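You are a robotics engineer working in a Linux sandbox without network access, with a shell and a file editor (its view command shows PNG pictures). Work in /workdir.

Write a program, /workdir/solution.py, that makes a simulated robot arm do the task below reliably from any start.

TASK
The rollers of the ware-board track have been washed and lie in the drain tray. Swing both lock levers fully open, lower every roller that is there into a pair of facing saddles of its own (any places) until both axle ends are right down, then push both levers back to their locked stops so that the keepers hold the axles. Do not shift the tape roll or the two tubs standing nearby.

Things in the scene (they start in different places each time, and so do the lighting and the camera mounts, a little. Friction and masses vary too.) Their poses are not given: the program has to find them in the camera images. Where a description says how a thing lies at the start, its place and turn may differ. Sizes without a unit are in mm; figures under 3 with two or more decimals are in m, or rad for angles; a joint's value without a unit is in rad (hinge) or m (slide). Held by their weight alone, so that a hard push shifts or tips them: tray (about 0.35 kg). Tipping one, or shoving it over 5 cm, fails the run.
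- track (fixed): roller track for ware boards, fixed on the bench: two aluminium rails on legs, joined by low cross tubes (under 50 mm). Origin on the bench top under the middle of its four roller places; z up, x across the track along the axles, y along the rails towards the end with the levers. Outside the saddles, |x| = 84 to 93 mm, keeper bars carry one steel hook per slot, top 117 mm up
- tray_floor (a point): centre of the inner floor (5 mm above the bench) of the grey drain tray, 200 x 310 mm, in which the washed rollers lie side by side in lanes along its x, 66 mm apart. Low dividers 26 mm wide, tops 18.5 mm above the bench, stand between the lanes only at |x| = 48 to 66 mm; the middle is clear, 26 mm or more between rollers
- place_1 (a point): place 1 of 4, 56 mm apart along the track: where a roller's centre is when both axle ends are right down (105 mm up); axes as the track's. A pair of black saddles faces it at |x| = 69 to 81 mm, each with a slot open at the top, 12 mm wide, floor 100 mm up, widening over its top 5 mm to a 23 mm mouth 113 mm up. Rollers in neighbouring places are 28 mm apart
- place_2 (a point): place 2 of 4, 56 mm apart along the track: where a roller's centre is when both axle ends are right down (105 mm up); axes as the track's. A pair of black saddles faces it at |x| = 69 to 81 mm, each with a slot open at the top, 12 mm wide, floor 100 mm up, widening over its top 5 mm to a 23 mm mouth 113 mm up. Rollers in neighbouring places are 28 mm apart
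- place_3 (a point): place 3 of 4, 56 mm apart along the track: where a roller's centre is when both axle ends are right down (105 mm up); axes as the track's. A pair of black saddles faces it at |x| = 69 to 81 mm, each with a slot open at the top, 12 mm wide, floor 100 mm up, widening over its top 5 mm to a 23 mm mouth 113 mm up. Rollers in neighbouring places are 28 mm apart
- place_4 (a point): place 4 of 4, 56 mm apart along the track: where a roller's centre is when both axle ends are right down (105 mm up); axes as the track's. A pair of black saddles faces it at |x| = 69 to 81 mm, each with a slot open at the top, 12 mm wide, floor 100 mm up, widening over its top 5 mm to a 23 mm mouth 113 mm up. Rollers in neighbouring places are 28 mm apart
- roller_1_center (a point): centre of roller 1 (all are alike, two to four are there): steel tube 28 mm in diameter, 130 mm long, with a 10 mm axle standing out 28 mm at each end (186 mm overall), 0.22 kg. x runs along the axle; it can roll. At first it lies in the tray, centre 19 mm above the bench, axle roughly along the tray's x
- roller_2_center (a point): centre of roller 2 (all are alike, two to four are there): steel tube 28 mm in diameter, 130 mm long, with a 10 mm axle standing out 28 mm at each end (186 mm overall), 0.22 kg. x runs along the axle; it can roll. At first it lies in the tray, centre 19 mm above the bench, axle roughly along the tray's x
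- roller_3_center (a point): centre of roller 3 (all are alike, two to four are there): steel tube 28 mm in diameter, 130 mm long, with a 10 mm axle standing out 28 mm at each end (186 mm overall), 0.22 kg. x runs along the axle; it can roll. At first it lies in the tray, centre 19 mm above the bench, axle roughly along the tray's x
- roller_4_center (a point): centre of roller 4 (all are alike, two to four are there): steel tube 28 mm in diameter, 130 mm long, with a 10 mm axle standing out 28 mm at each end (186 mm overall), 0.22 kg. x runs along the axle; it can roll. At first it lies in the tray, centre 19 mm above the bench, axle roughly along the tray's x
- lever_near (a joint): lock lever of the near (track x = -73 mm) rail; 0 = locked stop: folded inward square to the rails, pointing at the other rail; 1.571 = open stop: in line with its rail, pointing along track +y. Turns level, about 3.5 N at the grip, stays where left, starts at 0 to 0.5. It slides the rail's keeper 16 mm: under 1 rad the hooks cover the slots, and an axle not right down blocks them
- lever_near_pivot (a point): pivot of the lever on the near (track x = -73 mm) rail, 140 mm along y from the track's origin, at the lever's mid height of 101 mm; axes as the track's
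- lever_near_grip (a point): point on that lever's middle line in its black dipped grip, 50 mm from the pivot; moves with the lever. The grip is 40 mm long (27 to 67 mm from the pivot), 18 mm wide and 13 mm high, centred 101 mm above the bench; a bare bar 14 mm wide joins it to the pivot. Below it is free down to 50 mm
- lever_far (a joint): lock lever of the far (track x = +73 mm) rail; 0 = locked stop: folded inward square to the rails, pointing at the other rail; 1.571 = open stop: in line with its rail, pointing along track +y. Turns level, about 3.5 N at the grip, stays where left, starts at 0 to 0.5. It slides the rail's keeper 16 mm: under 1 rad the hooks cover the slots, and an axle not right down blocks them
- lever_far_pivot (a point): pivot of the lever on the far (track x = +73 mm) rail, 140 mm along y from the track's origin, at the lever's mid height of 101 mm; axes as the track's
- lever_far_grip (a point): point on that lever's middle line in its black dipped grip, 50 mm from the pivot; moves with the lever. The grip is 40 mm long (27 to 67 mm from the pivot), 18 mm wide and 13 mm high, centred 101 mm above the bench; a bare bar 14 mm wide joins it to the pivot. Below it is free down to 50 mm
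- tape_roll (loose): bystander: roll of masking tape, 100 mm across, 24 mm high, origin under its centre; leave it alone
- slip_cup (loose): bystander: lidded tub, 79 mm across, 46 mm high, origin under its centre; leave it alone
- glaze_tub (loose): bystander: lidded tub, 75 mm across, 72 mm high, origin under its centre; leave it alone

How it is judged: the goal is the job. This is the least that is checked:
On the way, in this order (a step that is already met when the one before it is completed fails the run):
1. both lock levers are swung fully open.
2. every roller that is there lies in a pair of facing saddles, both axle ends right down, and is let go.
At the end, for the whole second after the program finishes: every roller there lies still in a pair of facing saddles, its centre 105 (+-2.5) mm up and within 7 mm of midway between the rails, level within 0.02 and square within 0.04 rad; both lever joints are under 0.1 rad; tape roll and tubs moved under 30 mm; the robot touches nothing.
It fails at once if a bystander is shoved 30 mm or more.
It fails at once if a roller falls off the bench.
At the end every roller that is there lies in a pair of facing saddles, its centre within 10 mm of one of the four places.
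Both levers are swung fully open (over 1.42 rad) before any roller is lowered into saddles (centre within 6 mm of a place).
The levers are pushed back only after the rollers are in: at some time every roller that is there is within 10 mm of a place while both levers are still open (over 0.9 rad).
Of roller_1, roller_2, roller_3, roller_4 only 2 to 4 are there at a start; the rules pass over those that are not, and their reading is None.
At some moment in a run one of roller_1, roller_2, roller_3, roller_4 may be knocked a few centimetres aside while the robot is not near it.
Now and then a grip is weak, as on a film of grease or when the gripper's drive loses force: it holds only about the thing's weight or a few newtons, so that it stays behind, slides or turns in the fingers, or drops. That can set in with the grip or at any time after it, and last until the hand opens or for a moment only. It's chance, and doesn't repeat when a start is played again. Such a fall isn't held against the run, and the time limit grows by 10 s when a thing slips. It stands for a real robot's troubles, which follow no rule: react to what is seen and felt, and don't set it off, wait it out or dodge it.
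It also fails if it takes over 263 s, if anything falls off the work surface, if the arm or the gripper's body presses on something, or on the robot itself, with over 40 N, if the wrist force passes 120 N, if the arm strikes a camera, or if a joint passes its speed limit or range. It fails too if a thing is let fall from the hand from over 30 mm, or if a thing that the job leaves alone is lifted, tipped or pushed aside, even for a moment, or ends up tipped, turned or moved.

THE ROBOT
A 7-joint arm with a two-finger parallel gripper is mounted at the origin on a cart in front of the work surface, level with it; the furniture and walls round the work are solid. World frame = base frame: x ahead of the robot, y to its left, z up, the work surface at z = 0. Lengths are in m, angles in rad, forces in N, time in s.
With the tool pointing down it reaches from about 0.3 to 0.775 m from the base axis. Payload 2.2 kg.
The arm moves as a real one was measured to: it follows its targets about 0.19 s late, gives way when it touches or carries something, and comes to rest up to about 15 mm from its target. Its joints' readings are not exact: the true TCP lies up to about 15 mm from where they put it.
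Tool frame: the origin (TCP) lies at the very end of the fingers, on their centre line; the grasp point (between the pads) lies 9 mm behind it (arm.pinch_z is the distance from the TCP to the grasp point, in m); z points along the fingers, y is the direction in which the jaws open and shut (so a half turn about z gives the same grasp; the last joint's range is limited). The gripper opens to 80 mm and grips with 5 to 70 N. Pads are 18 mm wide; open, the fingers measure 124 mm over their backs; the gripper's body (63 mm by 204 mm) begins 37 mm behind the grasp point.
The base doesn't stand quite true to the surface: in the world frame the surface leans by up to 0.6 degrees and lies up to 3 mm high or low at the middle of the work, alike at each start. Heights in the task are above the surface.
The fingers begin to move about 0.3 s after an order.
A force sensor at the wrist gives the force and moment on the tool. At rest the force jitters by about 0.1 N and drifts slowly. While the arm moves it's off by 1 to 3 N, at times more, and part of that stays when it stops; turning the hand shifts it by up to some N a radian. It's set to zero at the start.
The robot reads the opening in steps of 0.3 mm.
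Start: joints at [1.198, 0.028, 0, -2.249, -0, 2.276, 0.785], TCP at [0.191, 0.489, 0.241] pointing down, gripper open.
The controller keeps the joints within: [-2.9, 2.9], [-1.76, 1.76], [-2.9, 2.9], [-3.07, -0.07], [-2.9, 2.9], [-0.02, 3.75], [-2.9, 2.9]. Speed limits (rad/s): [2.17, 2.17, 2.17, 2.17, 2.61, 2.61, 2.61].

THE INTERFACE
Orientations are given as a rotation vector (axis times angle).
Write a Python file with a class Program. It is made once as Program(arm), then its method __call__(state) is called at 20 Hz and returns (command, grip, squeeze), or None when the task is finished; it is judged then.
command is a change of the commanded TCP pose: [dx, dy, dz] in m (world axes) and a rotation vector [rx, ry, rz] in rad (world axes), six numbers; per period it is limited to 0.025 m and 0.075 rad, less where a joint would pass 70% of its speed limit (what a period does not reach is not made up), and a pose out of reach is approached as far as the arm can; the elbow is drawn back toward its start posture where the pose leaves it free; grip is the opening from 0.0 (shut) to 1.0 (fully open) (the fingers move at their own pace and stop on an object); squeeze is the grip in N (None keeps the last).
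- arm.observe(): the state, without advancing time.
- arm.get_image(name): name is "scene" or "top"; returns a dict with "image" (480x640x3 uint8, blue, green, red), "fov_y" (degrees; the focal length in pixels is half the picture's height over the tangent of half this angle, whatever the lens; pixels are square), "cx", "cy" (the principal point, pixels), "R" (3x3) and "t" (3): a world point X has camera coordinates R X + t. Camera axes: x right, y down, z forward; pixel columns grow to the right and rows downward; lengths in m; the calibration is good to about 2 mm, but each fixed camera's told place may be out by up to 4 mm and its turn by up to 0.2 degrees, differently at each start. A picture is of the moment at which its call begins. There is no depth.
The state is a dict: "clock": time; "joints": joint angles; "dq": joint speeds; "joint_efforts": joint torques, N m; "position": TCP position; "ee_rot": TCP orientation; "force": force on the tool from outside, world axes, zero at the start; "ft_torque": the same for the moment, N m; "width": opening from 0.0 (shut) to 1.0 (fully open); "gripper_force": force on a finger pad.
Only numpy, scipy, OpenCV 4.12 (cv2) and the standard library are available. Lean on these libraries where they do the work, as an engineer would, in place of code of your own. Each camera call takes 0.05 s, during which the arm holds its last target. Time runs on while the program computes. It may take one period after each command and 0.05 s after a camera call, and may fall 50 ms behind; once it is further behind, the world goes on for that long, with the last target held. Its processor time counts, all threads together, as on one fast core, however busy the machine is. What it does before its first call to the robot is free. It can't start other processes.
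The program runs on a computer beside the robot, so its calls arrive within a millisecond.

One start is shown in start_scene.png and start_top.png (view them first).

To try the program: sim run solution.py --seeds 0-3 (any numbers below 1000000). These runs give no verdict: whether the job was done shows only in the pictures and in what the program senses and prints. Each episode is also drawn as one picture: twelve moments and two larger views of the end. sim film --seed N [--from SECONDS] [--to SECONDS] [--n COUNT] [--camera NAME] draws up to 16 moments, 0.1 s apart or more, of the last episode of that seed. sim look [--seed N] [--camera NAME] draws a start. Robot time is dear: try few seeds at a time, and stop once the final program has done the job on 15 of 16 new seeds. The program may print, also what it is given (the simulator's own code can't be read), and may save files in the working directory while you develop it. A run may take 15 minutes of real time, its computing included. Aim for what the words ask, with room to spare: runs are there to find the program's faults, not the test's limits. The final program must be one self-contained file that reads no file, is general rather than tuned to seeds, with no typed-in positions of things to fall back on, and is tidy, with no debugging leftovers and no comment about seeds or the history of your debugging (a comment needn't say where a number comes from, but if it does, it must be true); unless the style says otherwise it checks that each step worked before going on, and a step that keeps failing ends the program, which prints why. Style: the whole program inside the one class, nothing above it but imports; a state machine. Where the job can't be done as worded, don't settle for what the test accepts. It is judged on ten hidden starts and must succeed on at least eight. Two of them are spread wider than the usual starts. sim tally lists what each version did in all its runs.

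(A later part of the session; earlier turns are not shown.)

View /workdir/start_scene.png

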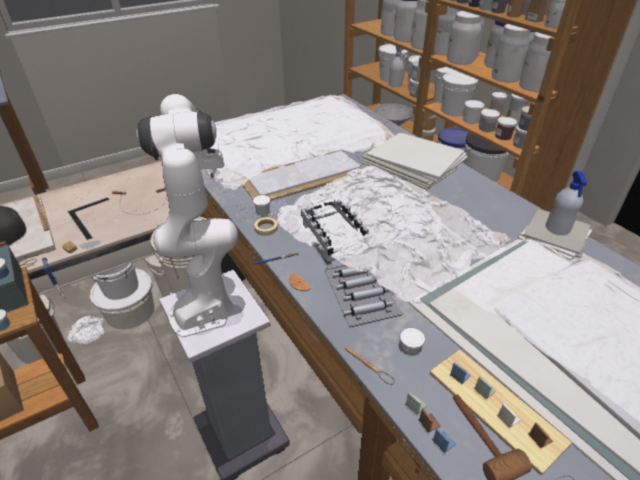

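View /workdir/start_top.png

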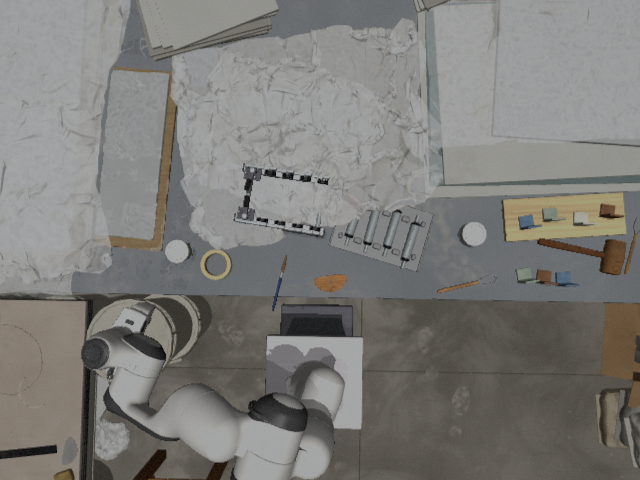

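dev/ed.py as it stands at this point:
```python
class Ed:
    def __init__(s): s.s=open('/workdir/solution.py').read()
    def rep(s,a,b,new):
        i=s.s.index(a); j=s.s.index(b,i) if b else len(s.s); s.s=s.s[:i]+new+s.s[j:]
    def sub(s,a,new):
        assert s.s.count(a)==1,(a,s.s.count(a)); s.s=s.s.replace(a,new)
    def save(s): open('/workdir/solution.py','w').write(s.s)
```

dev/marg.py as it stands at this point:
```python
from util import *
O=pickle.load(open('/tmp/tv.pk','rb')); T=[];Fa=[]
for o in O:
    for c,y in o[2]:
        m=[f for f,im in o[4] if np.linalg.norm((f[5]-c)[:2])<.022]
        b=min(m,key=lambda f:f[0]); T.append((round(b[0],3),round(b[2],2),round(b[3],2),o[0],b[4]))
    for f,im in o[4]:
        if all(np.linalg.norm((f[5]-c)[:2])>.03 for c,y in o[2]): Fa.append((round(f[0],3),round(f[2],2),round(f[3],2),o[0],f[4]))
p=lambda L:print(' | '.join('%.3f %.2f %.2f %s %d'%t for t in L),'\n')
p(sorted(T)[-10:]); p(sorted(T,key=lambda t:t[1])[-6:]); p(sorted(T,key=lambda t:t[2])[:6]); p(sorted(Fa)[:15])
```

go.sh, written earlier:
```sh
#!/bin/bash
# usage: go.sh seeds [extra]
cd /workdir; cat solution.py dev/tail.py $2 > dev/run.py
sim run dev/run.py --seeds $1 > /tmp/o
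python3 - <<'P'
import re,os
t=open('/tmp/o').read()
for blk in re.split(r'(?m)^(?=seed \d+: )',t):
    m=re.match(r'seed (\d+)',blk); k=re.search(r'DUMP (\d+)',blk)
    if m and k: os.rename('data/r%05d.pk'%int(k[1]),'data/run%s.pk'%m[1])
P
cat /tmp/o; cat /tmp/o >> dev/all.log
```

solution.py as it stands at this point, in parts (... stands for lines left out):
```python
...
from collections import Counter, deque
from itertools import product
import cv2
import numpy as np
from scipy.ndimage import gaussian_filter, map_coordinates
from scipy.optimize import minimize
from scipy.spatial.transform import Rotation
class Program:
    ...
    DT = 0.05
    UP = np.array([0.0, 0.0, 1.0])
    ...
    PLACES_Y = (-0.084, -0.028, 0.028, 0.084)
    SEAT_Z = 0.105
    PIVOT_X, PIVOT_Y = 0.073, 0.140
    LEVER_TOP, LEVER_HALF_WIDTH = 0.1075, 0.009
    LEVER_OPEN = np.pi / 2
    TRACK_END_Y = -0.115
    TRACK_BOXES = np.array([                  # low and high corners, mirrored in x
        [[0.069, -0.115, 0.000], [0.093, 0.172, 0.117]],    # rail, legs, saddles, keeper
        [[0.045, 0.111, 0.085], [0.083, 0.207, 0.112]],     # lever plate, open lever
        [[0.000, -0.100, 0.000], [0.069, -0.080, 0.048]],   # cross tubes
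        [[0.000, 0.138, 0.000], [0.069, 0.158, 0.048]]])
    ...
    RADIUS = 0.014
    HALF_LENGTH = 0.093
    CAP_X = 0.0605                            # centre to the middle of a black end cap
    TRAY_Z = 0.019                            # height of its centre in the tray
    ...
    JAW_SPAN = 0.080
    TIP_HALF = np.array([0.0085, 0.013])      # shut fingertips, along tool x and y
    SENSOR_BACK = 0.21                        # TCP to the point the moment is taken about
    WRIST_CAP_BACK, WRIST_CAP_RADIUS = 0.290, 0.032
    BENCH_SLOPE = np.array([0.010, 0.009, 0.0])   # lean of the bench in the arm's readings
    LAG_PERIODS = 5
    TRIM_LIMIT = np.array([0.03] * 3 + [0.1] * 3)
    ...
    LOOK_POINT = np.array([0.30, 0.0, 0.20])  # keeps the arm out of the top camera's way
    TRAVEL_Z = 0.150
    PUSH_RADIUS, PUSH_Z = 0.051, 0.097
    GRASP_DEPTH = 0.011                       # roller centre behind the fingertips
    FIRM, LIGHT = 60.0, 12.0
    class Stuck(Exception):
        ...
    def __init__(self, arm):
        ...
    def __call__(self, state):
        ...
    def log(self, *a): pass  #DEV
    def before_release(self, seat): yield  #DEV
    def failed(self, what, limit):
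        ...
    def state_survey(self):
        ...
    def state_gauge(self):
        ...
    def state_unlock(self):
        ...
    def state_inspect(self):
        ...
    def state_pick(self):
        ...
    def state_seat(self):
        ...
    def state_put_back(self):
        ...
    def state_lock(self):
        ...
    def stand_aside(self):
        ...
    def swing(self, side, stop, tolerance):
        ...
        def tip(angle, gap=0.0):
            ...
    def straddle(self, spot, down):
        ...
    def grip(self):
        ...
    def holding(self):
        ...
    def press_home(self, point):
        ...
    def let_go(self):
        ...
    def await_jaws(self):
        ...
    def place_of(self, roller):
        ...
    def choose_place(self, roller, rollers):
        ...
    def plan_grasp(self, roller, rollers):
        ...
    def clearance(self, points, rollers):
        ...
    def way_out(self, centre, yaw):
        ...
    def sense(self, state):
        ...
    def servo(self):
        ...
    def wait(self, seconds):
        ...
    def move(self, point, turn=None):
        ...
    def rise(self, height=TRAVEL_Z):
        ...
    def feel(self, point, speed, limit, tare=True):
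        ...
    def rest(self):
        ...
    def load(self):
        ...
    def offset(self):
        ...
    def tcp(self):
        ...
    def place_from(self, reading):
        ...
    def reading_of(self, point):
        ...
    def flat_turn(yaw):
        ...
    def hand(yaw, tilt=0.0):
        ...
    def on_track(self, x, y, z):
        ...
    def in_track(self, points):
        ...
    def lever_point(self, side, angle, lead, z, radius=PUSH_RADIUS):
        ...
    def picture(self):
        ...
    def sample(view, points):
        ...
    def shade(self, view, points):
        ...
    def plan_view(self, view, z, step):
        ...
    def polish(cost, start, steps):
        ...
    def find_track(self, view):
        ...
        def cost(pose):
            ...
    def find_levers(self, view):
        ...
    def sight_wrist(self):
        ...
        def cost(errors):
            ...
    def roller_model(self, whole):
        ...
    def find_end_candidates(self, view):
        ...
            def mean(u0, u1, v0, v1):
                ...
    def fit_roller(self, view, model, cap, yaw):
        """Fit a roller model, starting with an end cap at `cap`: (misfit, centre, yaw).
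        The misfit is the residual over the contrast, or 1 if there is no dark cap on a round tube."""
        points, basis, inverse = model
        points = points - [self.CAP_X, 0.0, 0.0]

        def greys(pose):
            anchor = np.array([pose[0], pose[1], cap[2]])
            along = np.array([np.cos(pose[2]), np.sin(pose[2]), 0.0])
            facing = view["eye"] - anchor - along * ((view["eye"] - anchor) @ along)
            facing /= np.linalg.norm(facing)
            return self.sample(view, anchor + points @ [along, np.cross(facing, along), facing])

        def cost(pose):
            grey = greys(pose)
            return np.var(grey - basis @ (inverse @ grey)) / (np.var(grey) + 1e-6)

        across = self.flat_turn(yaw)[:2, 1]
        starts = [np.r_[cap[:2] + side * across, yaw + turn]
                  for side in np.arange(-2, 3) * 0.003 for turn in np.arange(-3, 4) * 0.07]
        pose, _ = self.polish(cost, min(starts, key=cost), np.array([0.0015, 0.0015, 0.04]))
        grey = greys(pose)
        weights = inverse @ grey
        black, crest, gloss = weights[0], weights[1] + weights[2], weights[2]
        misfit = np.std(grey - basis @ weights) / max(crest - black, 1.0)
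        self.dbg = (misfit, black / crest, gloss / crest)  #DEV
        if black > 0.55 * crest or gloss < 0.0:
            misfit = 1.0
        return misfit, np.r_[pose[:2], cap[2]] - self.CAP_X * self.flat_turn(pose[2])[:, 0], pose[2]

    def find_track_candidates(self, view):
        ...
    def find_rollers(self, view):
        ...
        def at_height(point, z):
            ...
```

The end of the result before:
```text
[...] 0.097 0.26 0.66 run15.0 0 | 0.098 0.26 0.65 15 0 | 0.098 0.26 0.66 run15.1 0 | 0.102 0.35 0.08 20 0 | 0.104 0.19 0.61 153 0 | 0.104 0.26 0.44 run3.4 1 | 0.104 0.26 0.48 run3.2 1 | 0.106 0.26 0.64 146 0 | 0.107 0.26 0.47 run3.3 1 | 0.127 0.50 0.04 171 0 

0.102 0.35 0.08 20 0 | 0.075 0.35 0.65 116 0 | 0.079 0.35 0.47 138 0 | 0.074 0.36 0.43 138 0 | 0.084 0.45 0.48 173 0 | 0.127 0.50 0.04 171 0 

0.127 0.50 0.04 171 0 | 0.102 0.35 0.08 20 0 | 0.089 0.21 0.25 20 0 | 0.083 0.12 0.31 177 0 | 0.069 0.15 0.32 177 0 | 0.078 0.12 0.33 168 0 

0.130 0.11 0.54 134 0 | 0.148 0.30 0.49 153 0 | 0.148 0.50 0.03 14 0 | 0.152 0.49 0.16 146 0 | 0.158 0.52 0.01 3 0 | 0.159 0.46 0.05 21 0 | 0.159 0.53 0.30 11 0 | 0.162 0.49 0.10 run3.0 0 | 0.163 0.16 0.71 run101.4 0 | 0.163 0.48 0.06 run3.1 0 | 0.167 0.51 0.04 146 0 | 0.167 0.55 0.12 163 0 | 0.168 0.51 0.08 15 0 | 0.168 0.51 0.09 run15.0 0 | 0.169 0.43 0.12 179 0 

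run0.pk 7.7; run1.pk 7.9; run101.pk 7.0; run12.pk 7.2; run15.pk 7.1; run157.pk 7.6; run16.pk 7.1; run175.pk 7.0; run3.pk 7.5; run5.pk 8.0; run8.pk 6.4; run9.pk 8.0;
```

```bash
cd /workdir/dev; python3 - <<'E'
from ed import Ed
e=Ed()
e.sub('if black > 0.55 * crest or gloss < 0.0:','if black > 0.55 * crest or gloss < max(0.0, black - 0.33 * crest):')
e.save()
E
OMP_NUM_THREADS=1 python3 tv.py all '*' | cut -c1-800; python3 marg.py
cat > fault.py <<'E'
    # staged faults: 1st roller seen 35 mm off along its axle; 2nd forced put-back; last one left hung and believed seated
    def state_pick(s):
        s.np=getattr(s,'np',0)+1
        if s.np==1:
            c,y=s.grasp['roller']; s.grasp['roller']=(c+.030*s.flat_turn(y)[:,0],y); s.log('STAGED off-centre')
        return (yield from super().state_pick())
    def state_seat(s):
        if s.np==2:
            s.log('STAGED put back')
            yield from s.move(s.on_track(0,s.PLACES_Y[s.place],.15),s.hand(s.yaw)); return 'put_back'
        if len(s.filled)==s.count-1 and not hasattr(s,'hung'):
            s.hung=1; s.log('STAGED hung')
            seat=s.on_track(.0062,s.PLACES_Y[s.place],s.SEAT_Z)-s.hand(s.yaw).apply(s.in_hand)
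            yield from s.move(seat+.05*s.UP,s.hand(s.yaw)); yield from s.wait(.2); s.sight_wrist(); yield from s.move(seat+.045*s.UP)
            yield from s.feel(seat,.022,6.); yield from s.press_home(seat); s.log(s.tcp-seat); yield from s.let_go(); s.filled.add(s.place); return 'inspect'
        return (yield from super().state_seat())
E
cd ..; dev/go.sh 20 dev/fault.py | grep -v 'straddle 0.011\|closed' | cut -c1-260;  dev/go.sh 3,6,11 dev/drop.py | grep -v 'swing\|straddle 0.011\|closed' | cut -c1-260
```

```text
time 0.6552777925612246 1.0882317579999992
0:3 1:4 2:4 3:3 4:3 5:4 6:3 7:3 8:2 9:4 10:2 11:3 12:4 13:4 14:2 15:4 16:3 17:4 18:2 19:3 20:2 21:4 22:4 23:2 100:4 101:4 102:3 103:3 104:3 105:2 106:2 107:3 108:4 109:2 110:3 111:4 112:2 113:2 114:2 115:3 116:2 117:4 118:3 119:4 120:3 121:3 122:4 123:2 124:3 125:2 126:4 127:4 128:4 129:4 130:2 131:3 132:3 133:4 134:4 135:3 136:2 137:4 138:4 139:4 140:3 141:2 142:4 143:3 144:4 145:3 146:2 147:3 148:3 149:4 150:4 151:2 152:4 153:3 154:4 155:3 156:4 157:4 158:2 159:3 160:2 161:4 162:2 163:4 164:4 165:3 166:4 167:4 168:3 169:3 170:2 171:2 172:2 173:2 174:3 175:2 176:3 177:3 178:3 179:3 run0.0:3 run0.1:3 run0.2:3 run0.3:3 run0.4:3 run0.5:3 run0.6:3 run1.0:4 run1.1:4 run1.2:4 run1.3:4 run1.4:4 run1.5:4 run1.6:4 run1.7:4 run1.8:4 run1.9:4 run10.0:2 run101.0:4 run101.1:4 run101.2:4 run101.3:4 run
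0.094 0.08 0.70 179 0 | 0.097 0.26 0.66 run15.0 0 | 0.098 0.26 0.65 15 0 | 0.098 0.26 0.66 run15.1 0 | 0.102 0.35 0.08 20 0 | 0.104 0.19 0.61 153 0 | 0.104 0.26 0.44 run3.4 1 | 0.104 0.26 0.48 run3.2 1 | 0.106 0.26 0.64 146 0 | 0.107 0.26 0.47 run3.3 1 

0.078 0.34 0.61 134 0 | 0.102 0.35 0.08 20 0 | 0.075 0.35 0.65 116 0 | 0.079 0.35 0.47 138 0 | 0.074 0.36 0.43 138 0 | 0.084 0.45 0.48 173 0 

0.102 0.35 0.08 20 0 | 0.089 0.21 0.25 20 0 | 0.083 0.12 0.31 177 0 | 0.069 0.15 0.32 177 0 | 0.078 0.12 0.33 168 0 | 0.087 0.05 0.34 168 0 

0.130 0.11 0.54 134 0 | 0.148 0.30 0.49 153 0 | 0.152 0.49 0.16 146 0 | 0.159 0.53 0.30 11 0 | 0.163 0.16 0.71 run101.4 0 | 0.169 0.43 0.12 179 0 | 0.175 0.11 0.68 11 0 | 0.177 0.30 0.04 108 1 | 0.178 0.41 0.40 20 0 | 0.179 0.46 0.34 20 0 | 0.180 0.13 0.64 141 0 | 0.181 0.23 0.05 run0.1 1 | 0.182 0.23 0.05 run0.2 1 | 0.182 0.23 0.05 run0.3 1 | 0.184 0.24 0.05 run0.5 1 

seed 20: ran (69.11 s, 4.36 s of it while the program computed)
  peaks (forces smoothed over 0.04 s; joint_speed as a share of its limit): {'wrist_N': 15.58, 'joint_speed': 0.53}
  printed:
    0.1 track [0.5633 0.034  0.    ] 0.0091 {-1: 0.21999999999999983, 1: 0.14999999999999988} 2
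    9.8 swing -1 0.0 -0.0029 [-0.0233  0.1591  0.0955] [ 3.0646 11.5738 -4.9752] [ 0.     0.    -0.002]
    15.9 swing -1 1.5708 0.0066 [-0.0489  0.1912  0.0962] [11.5746  6.5968 -6.9723] [ 0.0009 -0.0027 -0.002 ]
    22.6 swing 1 1.5708 -0.0009 [0.0564 0.1903 0.0968] [-10.5461   0.2001   1.528 ] [-0.0052 -0.0053 -0.002 ]
    25.2 inspect {-1: 1.5499999999999992, 1: 1.589999999999999} set() [array([-0.0883, -0.2414,  0.019 , -0.0568])]
    25.2 plan [6.4428 0.     0.     0.046 ] 1
    25.2 STAGED off-centre
    30.8 top 0.0001 [-0.0056  0.004   0.002 ]
    38.4 seat [0.002  0.     0.0127] [-2.0335  0.8822  7.1552] [ 0.0532  0.5738 -0.1547]
    41.1 seat [ 0.0005 -0.0003 -0.0061] [ 1.2584 -2.2097  5.0342] [0.0842 0.319  0.2023]
    41.8 s: a roller was not felt right down in its saddles; trying again
    43.8 inspect {-1: 1.5499999999999992, 1: 1.589999999999999} set() [array([-0.0971, -0.3751,  0.019 ,  0.0128])]
    43.8 plan [9.6979 0.     0.     0.046 ] 1
    49.3 top -0.0007 [-0.0039  0.0045  0.002 ]
    53.4 STAGED put back
    63.2 s: a roller does not go into its saddles; trying again
    65.0 inspect {-1: 1.5499999999999992, 1: 1.589999999999999} set() []
    65.0 s: a roller is missing from the picture; trying again
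    66.0 inspect {-1: 1.5599999999999992, 1: 1.589999999999999} set() []
    66.0 s: a roller is missing from the picture; trying again
    66.9 inspect {-1: 1.5499999999999992, 1: 1.589999999999999} set() []
    giving up in state 'inspect': a roller is missing from the picture (3 times)
    DUMP 19597
seed 20 drawn, picture: /workdir/pics/film_47_20.png
1 run
seed 3: ran (123.42 s, 5.07 s of it while the program computed)
  peaks (forces smoothed over 0.04 s; joint_speed as a share of its limit): {'wrist_N': 15.64, 'joint_speed': 0.51}
  printed:
    0.1 track [0.5233 0.0378 0.    ] 0.0244 {-1: 0.19999999999999982, 1: 0.35999999999999976} 3
    24.5 inspect {-1: 1.619999999999999, 1: 1.5599999999999992} set() [array([-0.0589, -0.3375,  0.019 , -0.041 ]), array([-0.0577, -0.4039,  0.019 , -0.0093]), array([-0.0531, -0.4735,  0.019 , -0.0168])]
    24.5 plan [8.5781 0.     0.     0.046 ] 2
    29.9 top -0.0007 [-0.0029  0.0035  0.0022]
    35.1 STAGED DROP 2 [-0.0101 -0.024   0.1447]
    38.8 s: a roller slipped from the fingers; trying again
    40.7 inspect {-1: 1.619999999999999, 1: 1.5599999999999992} set() [array([-0.0577, -0.404 ,  0.019 , -0.0106]), array([-0.053 , -0.4736,  0.019 , -0.0166]), array([-0.0119,  0.0026,  0.105 ,  0.0177])]
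    40.7 plan [-97.3572   0.       0.       0.046 ] 2
    44.8 top -0.0032 [-0.0062  0.0002  0.0022]
    47.3 straddle 0.0109 [-0.0004 -0.0001 -0.0109] [ 0.133  -0.4831 -0.1984]
    52.1 seat [ 0.0016 -0.0002  0.0003] [0.0129 0.0894 2.3164] [0.0188 0.057  0.0195]
    54.6 inspect {-1: 1.609999999999999, 1: 1.5599999999999992} {2} [array([-0.0577, -0.404 ,  0.019 , -0.011 ]), array([ 0.0013,  0.0294,  0.105 , -0.0029]), array([-0.0531, -0.474 ,  0.019 , -0.0103])]
    54.6 plan [10.2138  0.      0.      0.046 ] 1
    60.4 top -0.0011 [-0.0025  0.0039  0.0022]
    65.8 STAGED DROP 3 [-0.004  -0.0397  0.1441]
    67.6 s: a roller slipped from the fingers; trying again
    69.3 inspect {-1: 1.609999999999999, 1: 1.5599999999999992} {2} [array([ 0.0013,  0.0293,  0.105 , -0.0018]), array([-0.0032, -0.0272,  0.105 , -0.005 ]), array([-0.0531, -0.4735,  0.019 , -0.0172])]
    69.3 plan [-97.2869   0.       0.       0.046 ] 1
    73.2 top -0.0095 [-0.006   0.0003  0.0022]
    80.3 seat [0.0032 0.0001 0.0035] [-1.9913  0.1132  6.2339] [-0.0094 -0.4814  0.0068]
    81.9 pressed [0.003  0.0001 0.0002]
    84.4 inspect {-1: 1.619999999999999, 1: 1.5599999999999992} {1, 2} [array([ 0.0021, -0.0259,  0.105 , -0.0036]), array([ 0.0013,  0.0293,  0.105 , -0.0016]), array([-0.053 , -0.4736,  0.019 , -0.017 ])]
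    84.4 plan [11.9224  0.      0.      0.046 ] 0
    90.5 top -0.0014 [-0.0014  0.004   0.0022]
    96.5 STAGED DROP 4 [-0.0003 -0.0844  0.1396]
    97.9 s: a roller slipped from the fingers; trying again
    99.6 inspect {-1: 1.619999999999999, 1: 1.5599999999999992} {1, 2} [array([ 0.0039, -0.0838,  0.105 , -0.002 ]), array([ 0.0021, -0.0259,  0.105 , -0.0039]), array([ 0.0013,  0.0293,  0.105 , -0.0018])]
    99.6 plan [-96.6394   0.       0.       0.046 ] 0
    103.9 top 0.0003 [-0.0053  0.001   0.0022]
    105.6 inspect {-1: 1.619999999999999, 1: 1.5599999999999992} {0, 1, 2} [array([ 0.0039, -0.0838,  0.105 , -0.0038]), array([ 0.0022, -0.026 ,  0.105 , -0.004 ]), array([ 0.0013,  0.0293,  0.105 , -0.0019])]
    121.6 inspect {-1: 0.039999999999999925, 1: 0.019999999999999934} {0, 1, 2} [array([ 0.0039, -0.0839,  0.105 , -0.0027]), array([ 0.0021, -0.0259,  0.105 , -0.0039]), array([ 0.0013,  0.0293,  0.105 , -0.0018])]
    3 rollers are seated and both levers are locked
    DUMP 56837
seed 6: ran (141.13 s, 5.83 s of it while the program computed)
  peaks (forces smoothed over 0.04 s; joint_speed as a share of its limit): {'wrist_N': 15.8, 'joint_speed': 0.54}
  printed:
    0.1 track [0.57   0.0616 0.    ] -0.0379 {-1: 0.039999999999999925, 1: 0.4399999999999997} 3
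    24.8 inspect {-1: 1.5699999999999992, 1: 1.589999999999999} set() [array([-0.0707, -0.4802,  0.019 , -0.0017]), array([-0.0862, -0.3585,  0.019 , -0.0118]), array([-0.0722, -0.2929,  0.019 ,  0.0079])]
    24.8 plan [7.5579 0.     0.     0.046 ] 2
    30.0 top 0.0001 [-0.0016  0.0064  0.002 ]
    35.7 STAGED DROP 4 [0.0002 0.0276 0.1392]
    37.1 s: a roller slipped from the fingers; trying again
    39.0 inspect {-1: 1.5699999999999992, 1: 1.589999999999999} set() [array([-0.0861, -0.3586,  0.019 , -0.0116]), array([-0.0707, -0.4804,  0.019 ,  0.0063]), array([0.0007, 0.0276, 0.105 , 0.0022])]
    39.0 plan [-97.2858   0.       0.       0.046 ] 2
    43.6 top 0.0006 [-0.0053  0.0037  0.0019]
    45.5 inspect {-1: 1.5699999999999992, 1: 1.589999999999999} {2} [array([-0.0861, -0.3587,  0.019 , -0.0105]), array([-0.0707, -0.4804,  0.019 ,  0.0071]), array([0.0015, 0.0278, 0.105 , 0.0009])]
    45.5 plan [9.2334 0.     0.     0.046 ] 1
    50.8 top -0.0002 [-0.0003  0.0064  0.002 ]
    54.1 STAGED DROP 0 [-0.0862 -0.3587  0.0281]
    56.7 s: a roller slipped from the fingers; trying again
    58.3 inspect {-1: 1.5699999999999992, 1: 1.589999999999999} {2} [array([-0.074 , -0.3487,  0.019 , -0.0025]), array([-0.0708, -0.4912,  0.019 ,  0.0056]), array([0.0015, 0.0278, 0.105 , 0.0018])]
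    58.3 plan [8.9253 0.     0.     0.046 ] 1
    63.6 top -0.0002 [-0.0004  0.0065  0.002 ]
    72.2 seat [ 0.0019  0.0003 -0.0007] [-1.0659 -0.3476  5.2042] [ 0.0322 -0.0402 -0.0273]
    74.9 inspect {-1: 1.5699999999999992, 1: 1.589999999999999} {1, 2} [array([-0.0707, -0.4912,  0.019 ,  0.0059]), array([ 0.0034, -0.0274,  0.105 , -0.0071]), array([0.0015, 0.0278, 0.105 , 0.0023])]
    74.9 plan [12.4159  0.      0.      0.046 ] 0
    80.6 top -0.0012 [0.0016 0.0068 0.002 ]
    85.8 STAGED DROP 1 [-0.0199 -0.1846  0.1455]
    86.8 s: a roller slipped from the fingers; trying again
    88.5 inspect {-1: 1.5699999999999992, 1: 1.589999999999999} {1, 2} [array([ 0.0033, -0.0274,  0.105 , -0.0075]), array([0.0015, 0.0278, 0.105 , 0.0021]), array([-0.0279, -0.2189,  0.019 , -0.0144])]
    88.5 plan [5.5379 0.     0.     0.046 ] 0
    93.8 top 0.0053 [-0.0026  0.0059  0.002 ]
    96.3 straddle 0.0085 [-0.0001 -0.0006 -0.0085] [-0.5509  0.3684  1.8083]
    101.0 seat [ 0.0023 -0.0001  0.0175] [-2.19    0.0029  6.8868] [-0.1557  0.3969  0.173 ]
    103.3 seat [0.0026 0.0014 0.011 ] [ 1.5885 -1.0279  2.6407] [ 0.0659 -0.5546  0.1811]
    104.8 pressed [-0.0005 -0.0003  0.0035]
    105.5 s: a roller was not felt right down in its saddles; trying again
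    107.4 inspect {-1: 1.5699999999999992, 1: 1.589999999999999} {1, 2} [array([ 0.0033, -0.0274,  0.105 , -0.0075]), array([ 0.007 , -0.0834,  0.105 , -0.0077]), array([0.0015, 0.0278, 0.105 , 0.0015])]
    107.4 plan [-96.6425   0.       0.       0.046 ] 0
    111.4 top -0.0097 [-0.004   0.0047  0.002 ]
    118.5 seat [ 0.0006 -0.      0.0038] [-1.1936  0.6464  7.0698] [-0.0246  0.582  -0.0322]
    120.0 pressed [ 0.0003 -0.0002 -0.0009]
    122.7 inspect {-1: 1.5699999999999992, 1: 1.589999999999999} {0, 1, 2} [array([ 0.0034, -0.0274,  0.105 , -0.0062]), array([-0.0003, -0.0838,  0.105 , -0.0129]), array([0.0015, 0.0278, 0.105 , 0.0018])]
    139.1 inspect {-1: 0.019999999999999934, 1: 0.019999999999999934} {0, 1, 2} [array([ 0.0034, -0.0274,  0.105 , -0.0066]), array([-0.0003, -0.0838,  0.105 , -0.0127]), array([0.0015, 0.0277, 0.105 , 0.0021])]
    3 rollers are seated and both levers are locked
    DUMP 69775
seed 11: ran (122.61 s, 6.56 s of it while the program computed)
  peaks (forces smoothed over 0.04 s; joint_speed as a share of its limit): {'wrist_N': 16.21, 'joint_speed': 0.51}
  printed:
    0.1 track [0.5158 0.0493 0.    ] -0.1393 {-1: 0.1099999999999999, 1: 0.3999999999999998} 3
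    24.7 inspect {-1: 1.5599999999999992, 1: 1.589999999999999} set() [array([-0.0295, -0.3423,  0.019 , -0.2085]), array([-0.0381, -0.4053,  0.019 , -0.2284]), array([ 0.0133, -0.2752,  0.019 , -0.247 ])]
    24.7 plan [6.9051 0.     0.     0.046 ] 2
    30.1 top -0.0001 [-0.0092  0.0088  0.0021]
    35.3 STAGED DROP 3 [-0.0028  0.0198  0.1438]
    37.0 s: a roller slipped from the fingers; trying again
    38.7 inspect {-1: 1.5499999999999992, 1: 1.589999999999999} set() [array([-0.0295, -0.3421,  0.019 , -0.2097]), array([-0.0381, -0.4053,  0.019 , -0.2283]), array([-0.0034,  0.03  ,  0.105 , -0.0072])]
    38.7 plan [-97.2689   0.       0.       0.046 ] 2
    43.1 top -0.0093 [-0.0129  0.0048  0.0021]
    50.2 seat [0.0032 0.001  0.0034] [-0.9075  0.0585  5.6178] [-0.0547 -0.294  -0.0196]
    51.7 pressed [0.0024 0.0009 0.0003]
    54.3 inspect {-1: 1.5499999999999992, 1: 1.589999999999999} {2} [array([-0.0295, -0.3422,  0.019 , -0.2086]), array([-0.0381, -0.4052,  0.019 , -0.2297]), array([ 0.0032,  0.029 ,  0.105 , -0.0102])]
    54.3 plan [8.6004 0.     0.     0.046 ] 1
    59.5 top -0.0002 [-0.0076  0.0094  0.0021]
    65.2 STAGED DROP 4 [ 0.0001 -0.0286  0.1391]
    66.6 s: a roller slipped from the fingers; trying again
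    68.2 inspect {-1: 1.5599999999999992, 1: 1.589999999999999} {2} [array([ 0.0022, -0.0254,  0.105 , -0.0057]), array([-0.038 , -0.4058,  0.019 , -0.2244]), array([ 0.0033,  0.029 ,  0.105 , -0.0105])]
    68.2 plan [-97.2988   0.       0.       0.046 ] 1
    72.7 top 0.0005 [-0.0125  0.0057  0.0021]
    74.3 inspect {-1: 1.5599999999999992, 1: 1.589999999999999} {1, 2} [array([ 0.003 , -0.0255,  0.105 , -0.0031]), array([-0.038 , -0.4058,  0.019 , -0.225 ]), array([ 0.0032,  0.029 ,  0.105 , -0.0103])]
    74.3 plan [10.2008  0.      0.      0.046 ] 0
    79.9 top -0.0006 [-0.0062  0.0096  0.0021]
    83.3 STAGED DROP 0 [-0.0381 -0.4058  0.0285]
    85.7 s: a roller slipped from the fingers; trying again
    87.2 inspect {-1: 1.5599999999999992, 1: 1.589999999999999} {1, 2} [array([-0.0224, -0.4143,  0.019 , -0.2361]), array([ 0.0031, -0.0256,  0.105 , -0.0012]), array([ 0.0033,  0.029 ,  0.105 , -0.0096])]
    87.2 plan [10.3847  0.      0.      0.046 ] 0
    93.0 top -0.0008 [-0.0063  0.0098  0.0021]
    101.8 seat [ 0.0014  0.0012 -0.0024] [-1.5865  1.84    9.6028] [0.0826 0.1002 0.1766]
    104.3 inspect {-1: 1.5499999999999992, 1: 1.589999999999999} {0, 1, 2} [array([ 0.0031, -0.0256,  0.105 , -0.0021]), array([ 0.0028, -0.083 ,  0.105 , -0.0004]), array([ 0.0033,  0.029 ,  0.105 , -0.0098])]
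    120.5 inspect {-1: 0.029999999999999943, 1: -5.551115123125783e-17} {0, 1, 2} [array([ 0.003 , -0.0256,  0.105 , -0.0011]), array([ 0.0028, -0.083 ,  0.105 ,  0.0013]), array([ 0.0033,  0.0289,  0.105 , -0.0086])]
    3 rollers are seated and both levers are locked
    DUMP 86600
seed 3 drawn, picture: /workdir/pics/film_50_3.png
seed 6 drawn, picture: /workdir/pics/film_50_6.png
seed 11 drawn, picture: /workdir/pics/film_50_11.png
3 run
```

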